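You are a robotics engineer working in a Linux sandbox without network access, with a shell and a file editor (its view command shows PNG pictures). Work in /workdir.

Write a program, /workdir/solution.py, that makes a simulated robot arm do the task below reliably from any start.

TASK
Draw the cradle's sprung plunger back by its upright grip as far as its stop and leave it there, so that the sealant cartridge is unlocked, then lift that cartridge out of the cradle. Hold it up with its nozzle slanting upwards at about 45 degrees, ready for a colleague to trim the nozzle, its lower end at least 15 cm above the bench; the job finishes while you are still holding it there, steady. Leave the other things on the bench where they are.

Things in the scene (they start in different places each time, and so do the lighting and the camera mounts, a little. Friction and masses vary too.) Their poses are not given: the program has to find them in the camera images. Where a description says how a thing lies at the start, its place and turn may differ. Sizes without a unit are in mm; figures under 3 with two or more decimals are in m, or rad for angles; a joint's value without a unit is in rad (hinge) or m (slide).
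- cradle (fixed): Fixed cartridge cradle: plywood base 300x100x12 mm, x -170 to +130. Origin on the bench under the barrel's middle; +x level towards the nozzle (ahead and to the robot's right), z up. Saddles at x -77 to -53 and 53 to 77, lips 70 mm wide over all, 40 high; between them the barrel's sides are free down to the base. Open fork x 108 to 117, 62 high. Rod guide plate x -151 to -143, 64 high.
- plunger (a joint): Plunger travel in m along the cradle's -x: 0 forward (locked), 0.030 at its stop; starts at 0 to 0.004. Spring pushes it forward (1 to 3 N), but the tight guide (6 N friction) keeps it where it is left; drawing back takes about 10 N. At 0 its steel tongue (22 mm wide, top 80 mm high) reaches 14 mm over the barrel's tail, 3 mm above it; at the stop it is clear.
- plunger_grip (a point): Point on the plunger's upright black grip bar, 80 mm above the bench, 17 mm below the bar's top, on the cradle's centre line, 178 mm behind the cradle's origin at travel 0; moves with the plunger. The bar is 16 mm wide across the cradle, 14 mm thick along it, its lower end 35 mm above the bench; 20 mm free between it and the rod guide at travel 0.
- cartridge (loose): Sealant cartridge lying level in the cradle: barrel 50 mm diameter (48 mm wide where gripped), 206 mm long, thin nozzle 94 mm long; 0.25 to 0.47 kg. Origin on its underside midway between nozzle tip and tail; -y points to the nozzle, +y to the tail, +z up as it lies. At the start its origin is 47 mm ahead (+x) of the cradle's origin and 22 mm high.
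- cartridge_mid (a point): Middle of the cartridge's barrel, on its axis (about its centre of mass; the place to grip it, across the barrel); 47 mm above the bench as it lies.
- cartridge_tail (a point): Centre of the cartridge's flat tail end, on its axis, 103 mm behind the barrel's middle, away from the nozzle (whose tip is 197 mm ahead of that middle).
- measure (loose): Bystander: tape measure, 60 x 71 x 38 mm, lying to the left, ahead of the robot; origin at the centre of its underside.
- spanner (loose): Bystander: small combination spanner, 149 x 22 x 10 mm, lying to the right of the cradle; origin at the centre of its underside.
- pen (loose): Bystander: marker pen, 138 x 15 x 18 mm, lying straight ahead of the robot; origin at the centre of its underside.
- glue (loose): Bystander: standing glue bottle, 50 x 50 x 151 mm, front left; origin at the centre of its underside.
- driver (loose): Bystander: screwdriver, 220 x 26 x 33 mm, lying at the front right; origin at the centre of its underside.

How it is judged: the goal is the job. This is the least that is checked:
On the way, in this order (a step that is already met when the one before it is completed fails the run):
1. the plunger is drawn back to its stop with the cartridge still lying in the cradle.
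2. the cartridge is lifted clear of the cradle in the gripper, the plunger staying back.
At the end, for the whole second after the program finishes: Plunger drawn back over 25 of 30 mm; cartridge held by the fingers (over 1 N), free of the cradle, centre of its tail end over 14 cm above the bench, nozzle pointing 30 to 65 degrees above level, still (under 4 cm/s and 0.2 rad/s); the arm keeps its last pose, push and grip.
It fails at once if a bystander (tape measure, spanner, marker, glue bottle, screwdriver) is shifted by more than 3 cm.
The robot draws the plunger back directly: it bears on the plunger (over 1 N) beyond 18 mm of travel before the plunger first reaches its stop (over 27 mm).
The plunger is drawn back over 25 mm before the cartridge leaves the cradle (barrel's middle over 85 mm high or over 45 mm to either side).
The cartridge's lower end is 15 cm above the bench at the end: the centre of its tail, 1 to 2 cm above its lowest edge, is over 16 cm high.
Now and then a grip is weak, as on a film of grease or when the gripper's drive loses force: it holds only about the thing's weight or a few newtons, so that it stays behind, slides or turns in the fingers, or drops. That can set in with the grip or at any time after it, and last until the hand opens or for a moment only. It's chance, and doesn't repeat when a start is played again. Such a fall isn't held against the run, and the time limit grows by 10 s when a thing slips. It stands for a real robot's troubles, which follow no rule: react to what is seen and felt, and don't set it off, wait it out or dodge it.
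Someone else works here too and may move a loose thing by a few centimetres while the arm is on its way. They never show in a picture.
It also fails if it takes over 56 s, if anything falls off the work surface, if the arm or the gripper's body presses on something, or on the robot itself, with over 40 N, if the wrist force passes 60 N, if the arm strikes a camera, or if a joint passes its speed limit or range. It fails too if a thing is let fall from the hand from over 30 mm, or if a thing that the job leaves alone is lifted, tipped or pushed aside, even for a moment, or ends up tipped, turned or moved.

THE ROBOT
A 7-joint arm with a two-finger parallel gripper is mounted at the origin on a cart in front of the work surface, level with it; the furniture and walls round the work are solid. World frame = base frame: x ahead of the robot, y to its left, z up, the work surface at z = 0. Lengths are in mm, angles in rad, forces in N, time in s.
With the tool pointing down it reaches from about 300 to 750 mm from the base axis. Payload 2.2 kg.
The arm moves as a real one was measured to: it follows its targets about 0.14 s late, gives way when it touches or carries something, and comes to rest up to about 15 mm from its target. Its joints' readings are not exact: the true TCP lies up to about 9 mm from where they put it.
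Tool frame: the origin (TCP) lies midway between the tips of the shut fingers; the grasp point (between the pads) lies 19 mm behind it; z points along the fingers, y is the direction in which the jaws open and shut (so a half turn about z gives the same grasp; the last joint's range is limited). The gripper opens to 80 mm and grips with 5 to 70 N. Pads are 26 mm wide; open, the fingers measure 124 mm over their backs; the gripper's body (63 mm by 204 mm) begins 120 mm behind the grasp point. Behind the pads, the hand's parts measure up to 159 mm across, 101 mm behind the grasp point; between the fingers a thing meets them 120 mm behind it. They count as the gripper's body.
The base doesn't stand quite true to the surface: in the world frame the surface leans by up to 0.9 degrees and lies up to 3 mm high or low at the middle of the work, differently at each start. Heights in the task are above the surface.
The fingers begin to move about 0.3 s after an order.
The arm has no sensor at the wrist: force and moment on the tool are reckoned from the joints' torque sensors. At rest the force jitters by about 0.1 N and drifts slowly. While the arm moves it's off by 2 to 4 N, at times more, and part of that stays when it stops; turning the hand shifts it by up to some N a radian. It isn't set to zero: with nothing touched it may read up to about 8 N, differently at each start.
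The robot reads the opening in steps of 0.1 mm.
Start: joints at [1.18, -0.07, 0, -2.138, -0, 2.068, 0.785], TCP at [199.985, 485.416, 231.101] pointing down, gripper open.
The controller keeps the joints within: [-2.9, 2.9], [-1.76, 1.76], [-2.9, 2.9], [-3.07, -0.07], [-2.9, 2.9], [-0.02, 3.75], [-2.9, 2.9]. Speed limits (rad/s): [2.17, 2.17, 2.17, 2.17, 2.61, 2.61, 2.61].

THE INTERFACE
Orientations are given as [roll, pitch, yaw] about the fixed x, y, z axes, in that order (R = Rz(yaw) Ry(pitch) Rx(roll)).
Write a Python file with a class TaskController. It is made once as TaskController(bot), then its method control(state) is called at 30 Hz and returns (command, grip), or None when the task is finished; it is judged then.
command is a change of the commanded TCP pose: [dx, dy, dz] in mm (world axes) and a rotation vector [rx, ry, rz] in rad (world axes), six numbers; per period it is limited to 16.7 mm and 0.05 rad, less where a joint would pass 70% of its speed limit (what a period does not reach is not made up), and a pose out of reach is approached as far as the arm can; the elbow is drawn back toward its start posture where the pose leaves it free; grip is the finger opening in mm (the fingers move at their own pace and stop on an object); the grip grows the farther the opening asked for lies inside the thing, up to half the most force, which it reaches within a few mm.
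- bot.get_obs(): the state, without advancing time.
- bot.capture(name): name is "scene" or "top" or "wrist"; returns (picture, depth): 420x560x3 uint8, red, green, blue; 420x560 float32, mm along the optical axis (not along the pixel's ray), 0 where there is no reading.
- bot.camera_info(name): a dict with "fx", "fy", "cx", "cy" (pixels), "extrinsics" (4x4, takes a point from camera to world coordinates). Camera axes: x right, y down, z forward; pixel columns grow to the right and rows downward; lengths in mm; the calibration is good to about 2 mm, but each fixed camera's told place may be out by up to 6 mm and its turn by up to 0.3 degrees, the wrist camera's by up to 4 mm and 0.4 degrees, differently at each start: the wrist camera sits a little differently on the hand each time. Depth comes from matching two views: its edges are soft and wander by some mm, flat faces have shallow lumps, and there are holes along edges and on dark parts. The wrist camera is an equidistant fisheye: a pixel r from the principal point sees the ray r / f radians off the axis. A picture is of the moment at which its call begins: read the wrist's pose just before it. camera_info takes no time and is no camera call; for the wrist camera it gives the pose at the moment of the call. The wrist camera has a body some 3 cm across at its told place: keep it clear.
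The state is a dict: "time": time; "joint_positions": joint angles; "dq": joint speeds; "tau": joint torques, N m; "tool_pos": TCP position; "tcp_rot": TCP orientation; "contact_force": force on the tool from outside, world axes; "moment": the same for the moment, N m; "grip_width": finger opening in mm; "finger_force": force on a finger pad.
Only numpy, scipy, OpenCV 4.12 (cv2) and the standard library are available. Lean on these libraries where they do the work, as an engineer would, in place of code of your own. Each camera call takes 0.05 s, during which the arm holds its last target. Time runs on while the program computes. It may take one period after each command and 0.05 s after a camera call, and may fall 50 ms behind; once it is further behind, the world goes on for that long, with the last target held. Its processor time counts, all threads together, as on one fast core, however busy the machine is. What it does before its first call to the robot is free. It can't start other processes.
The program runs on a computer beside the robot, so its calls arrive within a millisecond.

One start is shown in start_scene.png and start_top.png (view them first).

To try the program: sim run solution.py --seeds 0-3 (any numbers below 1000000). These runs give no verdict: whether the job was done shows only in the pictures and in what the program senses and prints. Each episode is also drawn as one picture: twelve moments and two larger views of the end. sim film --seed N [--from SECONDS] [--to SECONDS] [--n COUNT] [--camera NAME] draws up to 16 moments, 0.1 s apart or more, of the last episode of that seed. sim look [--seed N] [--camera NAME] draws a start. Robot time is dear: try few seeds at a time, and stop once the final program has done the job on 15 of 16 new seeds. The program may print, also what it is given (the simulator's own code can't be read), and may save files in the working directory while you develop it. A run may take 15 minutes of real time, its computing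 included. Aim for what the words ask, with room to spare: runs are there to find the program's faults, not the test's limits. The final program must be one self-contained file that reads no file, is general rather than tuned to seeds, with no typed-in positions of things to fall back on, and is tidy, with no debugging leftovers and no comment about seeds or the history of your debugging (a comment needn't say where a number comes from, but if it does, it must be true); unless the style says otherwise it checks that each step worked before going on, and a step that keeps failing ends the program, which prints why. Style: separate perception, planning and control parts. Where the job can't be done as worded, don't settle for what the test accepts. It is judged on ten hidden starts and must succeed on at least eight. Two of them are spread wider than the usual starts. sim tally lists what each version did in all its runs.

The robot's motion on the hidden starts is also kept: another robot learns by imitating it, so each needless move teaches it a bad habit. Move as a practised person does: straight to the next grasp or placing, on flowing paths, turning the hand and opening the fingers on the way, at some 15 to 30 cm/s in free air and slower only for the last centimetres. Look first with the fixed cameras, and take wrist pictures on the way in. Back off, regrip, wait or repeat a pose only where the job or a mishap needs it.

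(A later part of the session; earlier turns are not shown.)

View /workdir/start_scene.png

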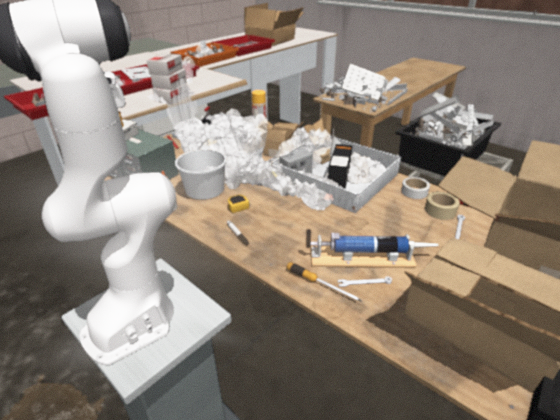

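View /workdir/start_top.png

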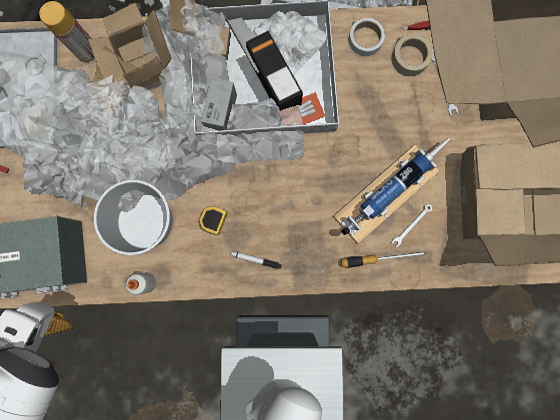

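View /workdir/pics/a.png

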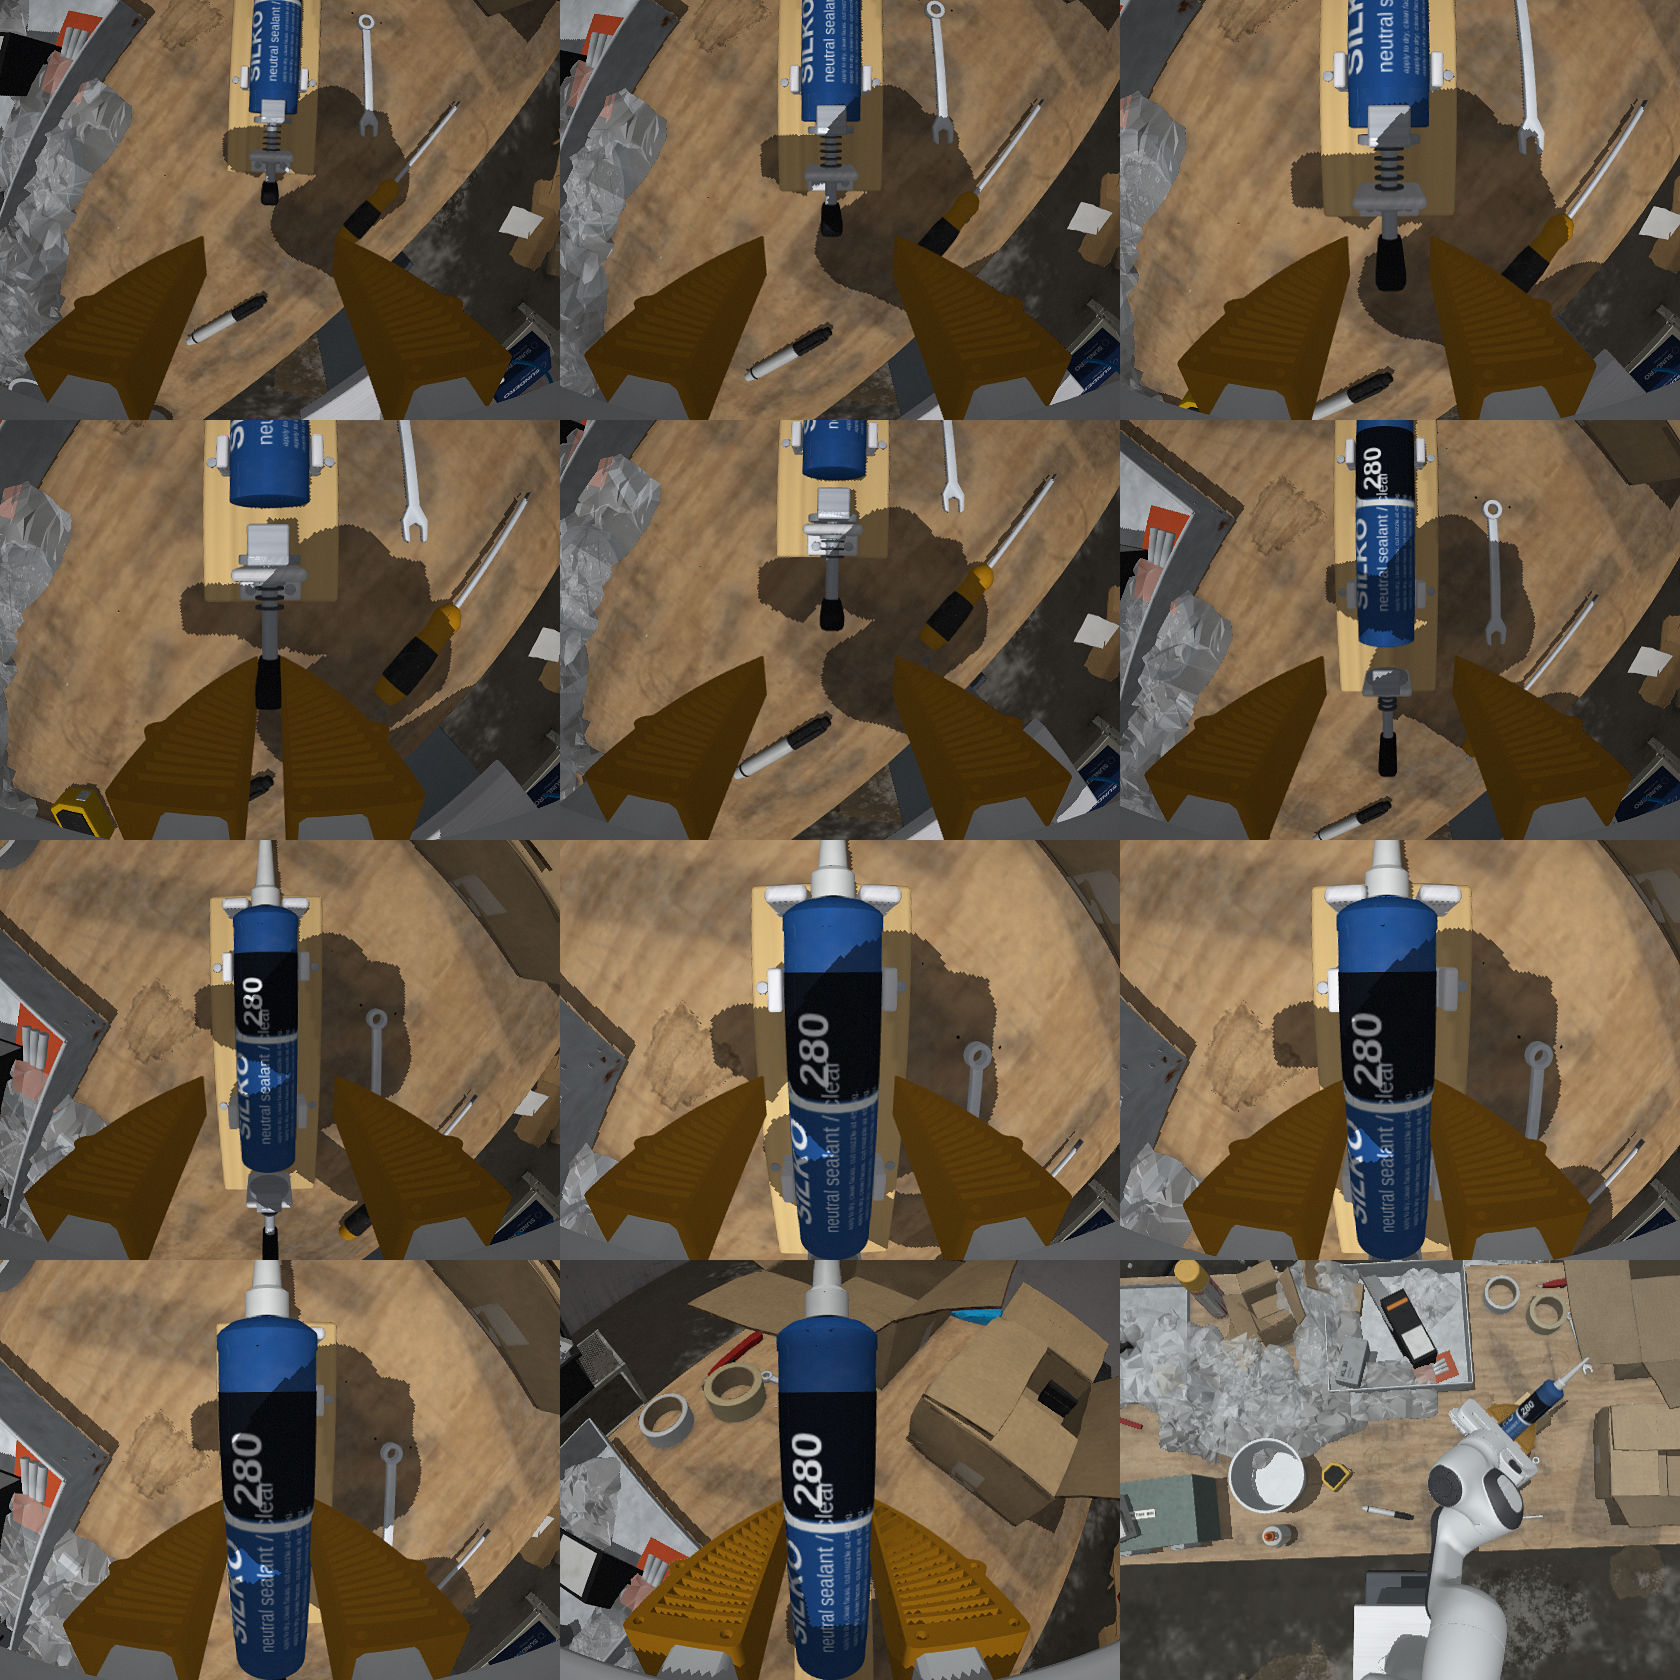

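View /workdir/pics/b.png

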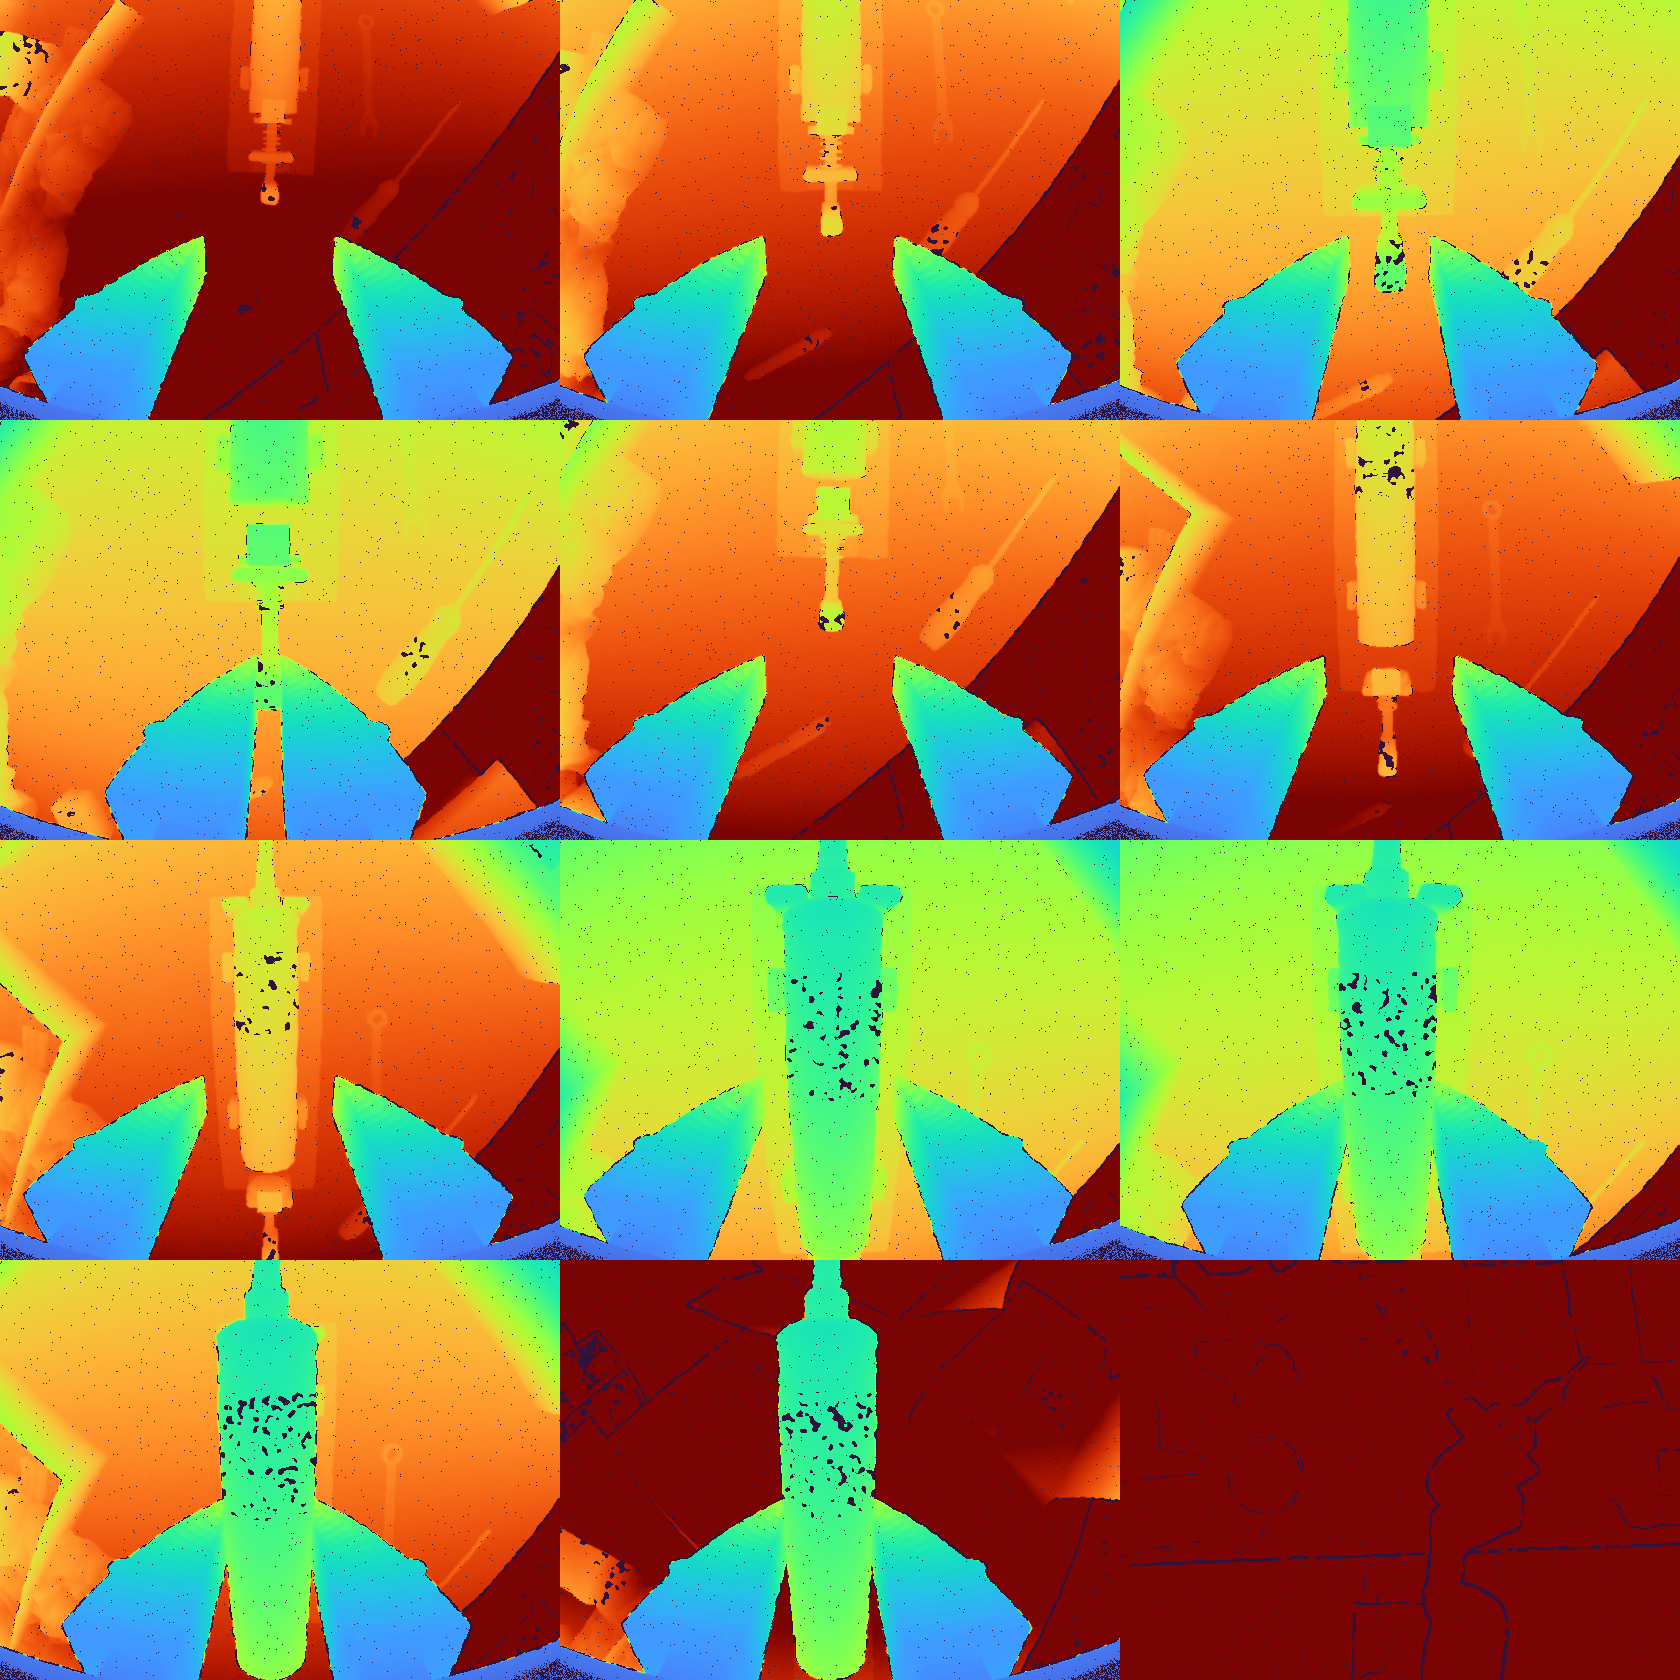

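```bash
cd /workdir; cat > v4.py <<'E'
import pickle,numpy as np,cv2
from scipy.spatial.transform import Rotation as Ro
log,pics=pickle.load(open('data/ex.pkl','rb'))
v,u=np.mgrid[:420,:560]
ax=np.array([0.67002291,-0.74234042,0]);R=np.c_[ax,np.cross([0,0,1],ax),[0,0,1]];o=np.array([486.13,-115.56,5.2])+178*ax
T=[]
for i in (0,1,2,4,6,7,9):
    n,st,ci,im,dp=pics[i]
    a=(u-ci['cx'])/ci['fx'];b=(v-ci['cy'])/ci['fy'];r=np.hypot(a,b);k=np.tan(r)/r if n=='wrist' else 1
    P=np.dstack([a*k*dp,b*k*dp,dp])@ci['extrinsics'][:3,:3].T+ci['extrinsics'][:3,3]
    Q=(P-o)@R;m=(dp>0)&(abs(Q[...,0])<225)&(abs(Q[...,1])<55)&(Q[...,2]<105)&(Q[...,2]>-5)
    q=Q[m];c=im[m][:,::-1];s=np.argsort(q[:,2]);q=q[s];c=c[s]
    A=np.full((222,902,3),(0,120,0),np.uint8);B=A.copy()
    for x in (-178,-151,-143,-103,-89,0,103): A[:,int((x+225)*2)]=B[:,int((x+225)*2)]=(0,0,255)
    for z in (12,64,72,80,97): B[int((105-z)*2)]=(0,0,255)
    A[((55-q[:,1])*2).astype(int),((q[:,0]+225)*2).astype(int)]=c
    B[((105-q[:,2])*2).astype(int),((q[:,0]+225)*2).astype(int)]=c
    T.append(np.hstack([A,B]))
    bl=cv2.inRange(cv2.cvtColor(im,cv2.COLOR_RGB2HSV),(102,90,40),(118,255,255))>0
    mm=m&(Q[...,2]>55)&(abs(Q[...,1])<22)
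    e=np.arange(-120,120);f=np.histogram(Q[mm&bl][:,0],e)[0]/(np.histogram(Q[mm][:,0],e)[0]+1)>.3
    print(i,e[1:-1][f[1:]!=f[:-1]], np.percentile(im[mm&(Q[...,0]>20)&(Q[...,0]<55)],[20,50,70],axis=0).tolist(),np.percentile(im[mm&(Q[...,0]>-80)&(Q[...,0]<-5)],[5,20],axis=0).tolist())
cv2.imwrite('pics/a.png',np.vstack(T))
E
python3 v4.py
cat > kin.py <<'E'
import numpy as np
from scipy.spatial.transform import Rotation as Ro
np.set_printoptions(precision=2,suppress=True,linewidth=200)
A=[0,0,0,.0825,-.0825,0,.088];D=[.333,0,.316,0,.384,0,0];AL=np.array([0,-1,1,1,-1,1,1])*np.pi/2
def fk(q,L):
    T=np.eye(4);Z=[];O=[]
    for a,d,al,t in zip(A,D,AL,q):
        ca,sa,c,s=np.cos(al),np.sin(al),np.cos(t),np.sin(t)
        T=T@np.array([[c,-s,0,a],[s*ca,c*ca,-sa,-d*sa],[s*sa,c*sa,ca,d*ca],[0,0,0,1]]);Z.append(T[:3,2]);O.append(T[:3,3])
    p=T[:3,3]+T[:3,2]*L;R=Ro.from_matrix(T[:3,:3])*Ro.from_euler('z',-np.pi/4)
    return p,R,np.array([np.r_[np.cross(z,p-o),z] for z,o in zip(Z,O)]).T
q0=np.array([1.18,-.07,0,-2.138,0,2.068,.785]);L=fk(q0,0)[0][2]-.2311;print(L,fk(q0,L)[0])
def go(q,p1,R1,n):
    p0,R0,_=fk(q,L);w=(R1*R0.inv()).as_rotvec();mx=0
    for i in range(1,n+1):
        p,R,J=fk(q,L);e=np.r_[p0+(p1-p0)*i/n-p,(Ro.from_rotvec(w*i/n)*R0*R.inv()).as_rotvec()]
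        Ji=J.T@np.linalg.inv(J@J.T+1e-4*np.eye(6));dq=Ji@e+(np.eye(7)-Ji@J)@(np.eye(7)[2]*-q[2])*.5;q=q+dq;mx=max(mx,abs(dq).max()*30)
    return q,mx,np.linalg.norm(fk(q,L)[0]-p1)*1e3
for tilt,rs in((45,(.5,.58,.66,.74)),(-45,(.42,.48,.54))):
  for r in rs:
    for y in (-90,-70,-45,-20,-5,20,60):
        R=Ro.from_euler('xyz',[np.pi,0,np.radians(y)])
        q,_,_=go(q0,np.array([r,0,.03]),R,100);q2,mx,e=go(q,np.array([r,0,.28]),R*Ro.from_euler('y',tilt,degrees=True),40)
        print(tilt,r,y,q[[1,3,6]],q2,'%.2f %.0f'%(mx,e))
E
python3 kin.py
```

View /workdir/pics/a.png

```text
0 [-105 -104 -102 -100  -99  -97  -96  -94  -93    6   34   35   71  104] [[18.0, 22.0, 29.0], [33.0, 39.0, 45.0], [106.19999999999999, 109.19999999999999, 114.6]] [[46.0, 69.7, 100.0], [50.0, 82.0, 126.0]]
0.31225093180169183 [0.2  0.49 0.23]
45 0.5 -90 [ 0.19 -2.4   2.35] [ 0.39  0.02  0.02 -2.04 -0.71  1.66  2.98] 1.17 0
45 0.5 -70 [ 0.19 -2.4   2.  ] [ 0.37 -0.19  0.04 -2.32 -0.84  1.92  2.8 ] 1.10 0
45 0.5 -45 [ 0.19 -2.4   1.56] [ 0.24 -0.45  0.05 -2.61 -0.97  2.32  2.49] 0.93 0
45 0.5 -20 [ 0.19 -2.4   1.13] [-0.06 -0.62  0.08 -2.83 -0.87  2.86  1.93] 0.75 0
45 0.5 -5 [ 0.19 -2.4   0.87] [-0.07 -0.64  0.05 -2.94 -0.27  3.08  1.12] 0.74 0
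45 0.5 20 [ 0.19 -2.4   0.43] [ 0.06 -0.62 -0.08 -2.83  0.87  2.86 -0.36] 0.75 0
45 0.5 60 [ 0.19 -2.4  -0.27] [-0.33 -0.3  -0.04 -2.44  0.9   2.07 -1.12] 0.99 0
45 0.58 -90 [ 0.38 -2.11  2.34] [ 0.35  0.24  0.   -1.76 -0.73  1.64  2.91] 0.93 0
45 0.58 -70 [ 0.38 -2.11  2.  ] [ 0.33  0.03  0.02 -2.07 -0.86  1.94  2.75] 0.92 0
45 0.58 -45 [ 0.38 -2.11  1.56] [ 0.2  -0.21  0.03 -2.38 -1.01  2.36  2.49] 0.91 0
45 0.58 -20 [ 0.38 -2.11  1.13] [-0.05 -0.33  0.05 -2.58 -1.03  2.87  2.06] 1.04 0
45 0.58 -5 [ 0.38 -2.11  0.86] [-0.14 -0.34  0.08 -2.7  -0.42  3.14  1.25] 0.70 0
45 0.58 20 [ 0.38 -2.11  0.43] [ 0.05 -0.33 -0.05 -2.58  1.03  2.87 -0.49] 1.04 0
45 0.58 60 [ 0.38 -2.11 -0.27] [-0.29 -0.08 -0.02 -2.21  0.92  2.1  -1.08] 0.89 0
45 0.66 -90 [ 0.57 -1.78  2.34] [ 0.33  0.49 -0.01 -1.4  -0.73  1.59  2.81] 0.76 0
45 0.66 -70 [ 0.57 -1.78  1.99] [ 0.3   0.25 -0.   -1.79 -0.85  1.93  2.67] 0.80 0
45 0.66 -45 [ 0.57 -1.78  1.56] [ 0.19  0.02  0.01 -2.13 -1.    2.37  2.44] 0.87 0
45 0.66 -20 [ 0.57 -1.78  1.12] [-0.   -0.09  0.01 -2.33 -1.03  2.85  2.06] 1.19 0
45 0.66 -5 [ 0.57 -1.78  0.86] [-0.09 -0.1   0.03 -2.44 -0.57  3.12  1.37] 1.51 0
45 0.66 20 [ 0.57 -1.78  0.43] [ 0.   -0.09 -0.01 -2.33  1.03  2.85 -0.49] 1.19 0
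45 0.66 60 [ 0.57 -1.78 -0.27] [-0.27  0.14 -0.   -1.95  0.92  2.1  -1.02] 0.81 0
45 0.74 -90 [ 0.82 -1.34  2.34] [ 0.31  0.88 -0.03 -0.78 -0.73  1.43  2.63] 0.90 0
45 0.74 -70 [ 0.82 -1.34  2.  ] [ 0.29  0.49 -0.02 -1.44 -0.82  1.88  2.56] 0.71 0
45 0.74 -45 [ 0.82 -1.34  1.56] [ 0.19  0.24 -0.01 -1.85 -0.95  2.35  2.36] 0.84 0
45 0.74 -20 [ 0.82 -1.34  1.13] [ 0.05  0.13 -0.04 -2.07 -0.93  2.83  1.96] 1.28 0
45 0.74 -5 [ 0.82 -1.34  0.87] [ 0.03  0.12 -0.07 -2.18 -0.43  3.07  1.26] 1.29 0
45 0.74 20 [ 0.82 -1.34  0.43] [-0.05  0.13  0.04 -2.07  0.93  2.83 -0.39] 1.28 0
45 0.74 60 [ 0.82 -1.34 -0.26] [-0.26  0.38  0.01 -1.63  0.88  2.07 -0.92] 0.74 0
-45 0.42 -90 [ 0.01 -2.67  2.36] [-0.44 -0.19 -0.04 -2.28  0.68  1.64  1.67] 1.34 0
-45 0.42 -70 [ 0.01 -2.67  2.01] [-0.39  0.   -0.02 -2.04  0.54  1.46  1.5 ] 1.26 0
-45 0.42 -45 [ 0.01 -2.67  1.57] [-0.27  0.2  -0.01 -1.77  0.37  1.27  1.27] 1.21 0
-45 0.42 -20 [ 0.01 -2.67  1.13] [-0.13  0.32 -0.   -1.58  0.17  1.13  1.01] 1.41 0
-45 0.42 -5 [ 0.01 -2.67  0.87] [-0.03  0.35 -0.   -1.53  0.04  1.09  0.84] 1.46 0
-45 0.42 20 [ 0.01 -2.67  0.44] [ 0.13  0.32  0.   -1.58 -0.17  1.13  0.56] 1.41 0
-45 0.42 60 [ 0.01 -2.67 -0.26] [ 0.35  0.09  0.01 -1.92 -0.48  1.38  0.16] 1.20 0
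-45 0.48 -90 [ 0.15 -2.47  2.35] [-0.4  -0.03 -0.02 -2.11  0.7   1.66  1.72] 1.12 0
-45 0.48 -70 [ 0.15 -2.47  2.  ] [-0.36  0.17 -0.01 -1.83  0.57  1.44  1.55] 1.05 0
-45 0.48 -45 [ 0.15 -2.47  1.57] [-0.26  0.39  0.   -1.5   0.39  1.2   1.32] 1.15 0
-45 0.48 -20 [ 0.15 -2.47  1.13] [-0.12  0.55  0.   -1.23  0.19  1.02  1.05] 1.35 0
-45 0.48 -5 [ 0.15 -2.47  0.87] [-0.03  0.59  0.   -1.15  0.05  0.96  0.85] 1.52 0
-45 0.48 20 [ 0.15 -2.47  0.43] [ 0.12  0.55 -0.   -1.23 -0.19  1.02  0.52] 1.35 0
-45 0.48 60 [ 0.15 -2.47 -0.27] [ 0.32  0.26  0.01 -1.7  -0.5   1.34  0.11] 1.06 0
-45 0.54 -90 [ 0.28 -2.26  2.35] [-0.37  0.13 -0.01 -1.91  0.72  1.66  1.77] 0.89 0
-45 0.54 -70 [ 0.28 -2.26  2.  ] [-0.34  0.34 -0.   -1.59  0.59  1.4   1.61] 0.90 0
-45 0.54 -45 [ 0.28 -2.26  1.56] [-0.25  0.62  0.01 -1.14  0.42  1.09  1.4 ] 1.27 0
-45 0.54 -20 [ 0.28 -2.26  1.13] [-0.13  1.    0.02 -0.46  0.23  0.71  1.14] 5.85 4
-45 0.54 -5 [ 0.28 -2.26  0.87] [-0.03  0.94  0.01 -0.58  0.06  0.73  0.87] 12.45 16
-45 0.54 20 [ 0.28 -2.26  0.43] [ 0.13  1.   -0.02 -0.46 -0.23  0.71  0.43] 5.85 4
-45 0.54 60 [ 0.28 -2.26 -0.27] [ 0.31  0.45 -0.   -1.42 -0.52  1.28  0.04] 0.98 0
Traceback (most recent call last):
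  File "/workdir/v4.py", line 22, in <module>
    print(i,e[1:-1][f[1:]!=f[:-1]], np.percentile(im[mm&(Q[...,0]>20)&(Q[...,0]<55)],[20,50,70],axis=0).tolist(),np.percentile(im[mm&(Q[...,0]>-80)&(Q[...,0]<-5)],[5,20],axis=0).tolist())
                                    ~~~~~~~~~~~~~^^^^^^^^^^^^^^^^^^^^^^^^^^^^^^^^^^^^^^^^^^^^^^^^^^^^^^
IndexError: index 0 is out of bounds for axis 0 with size 0
```

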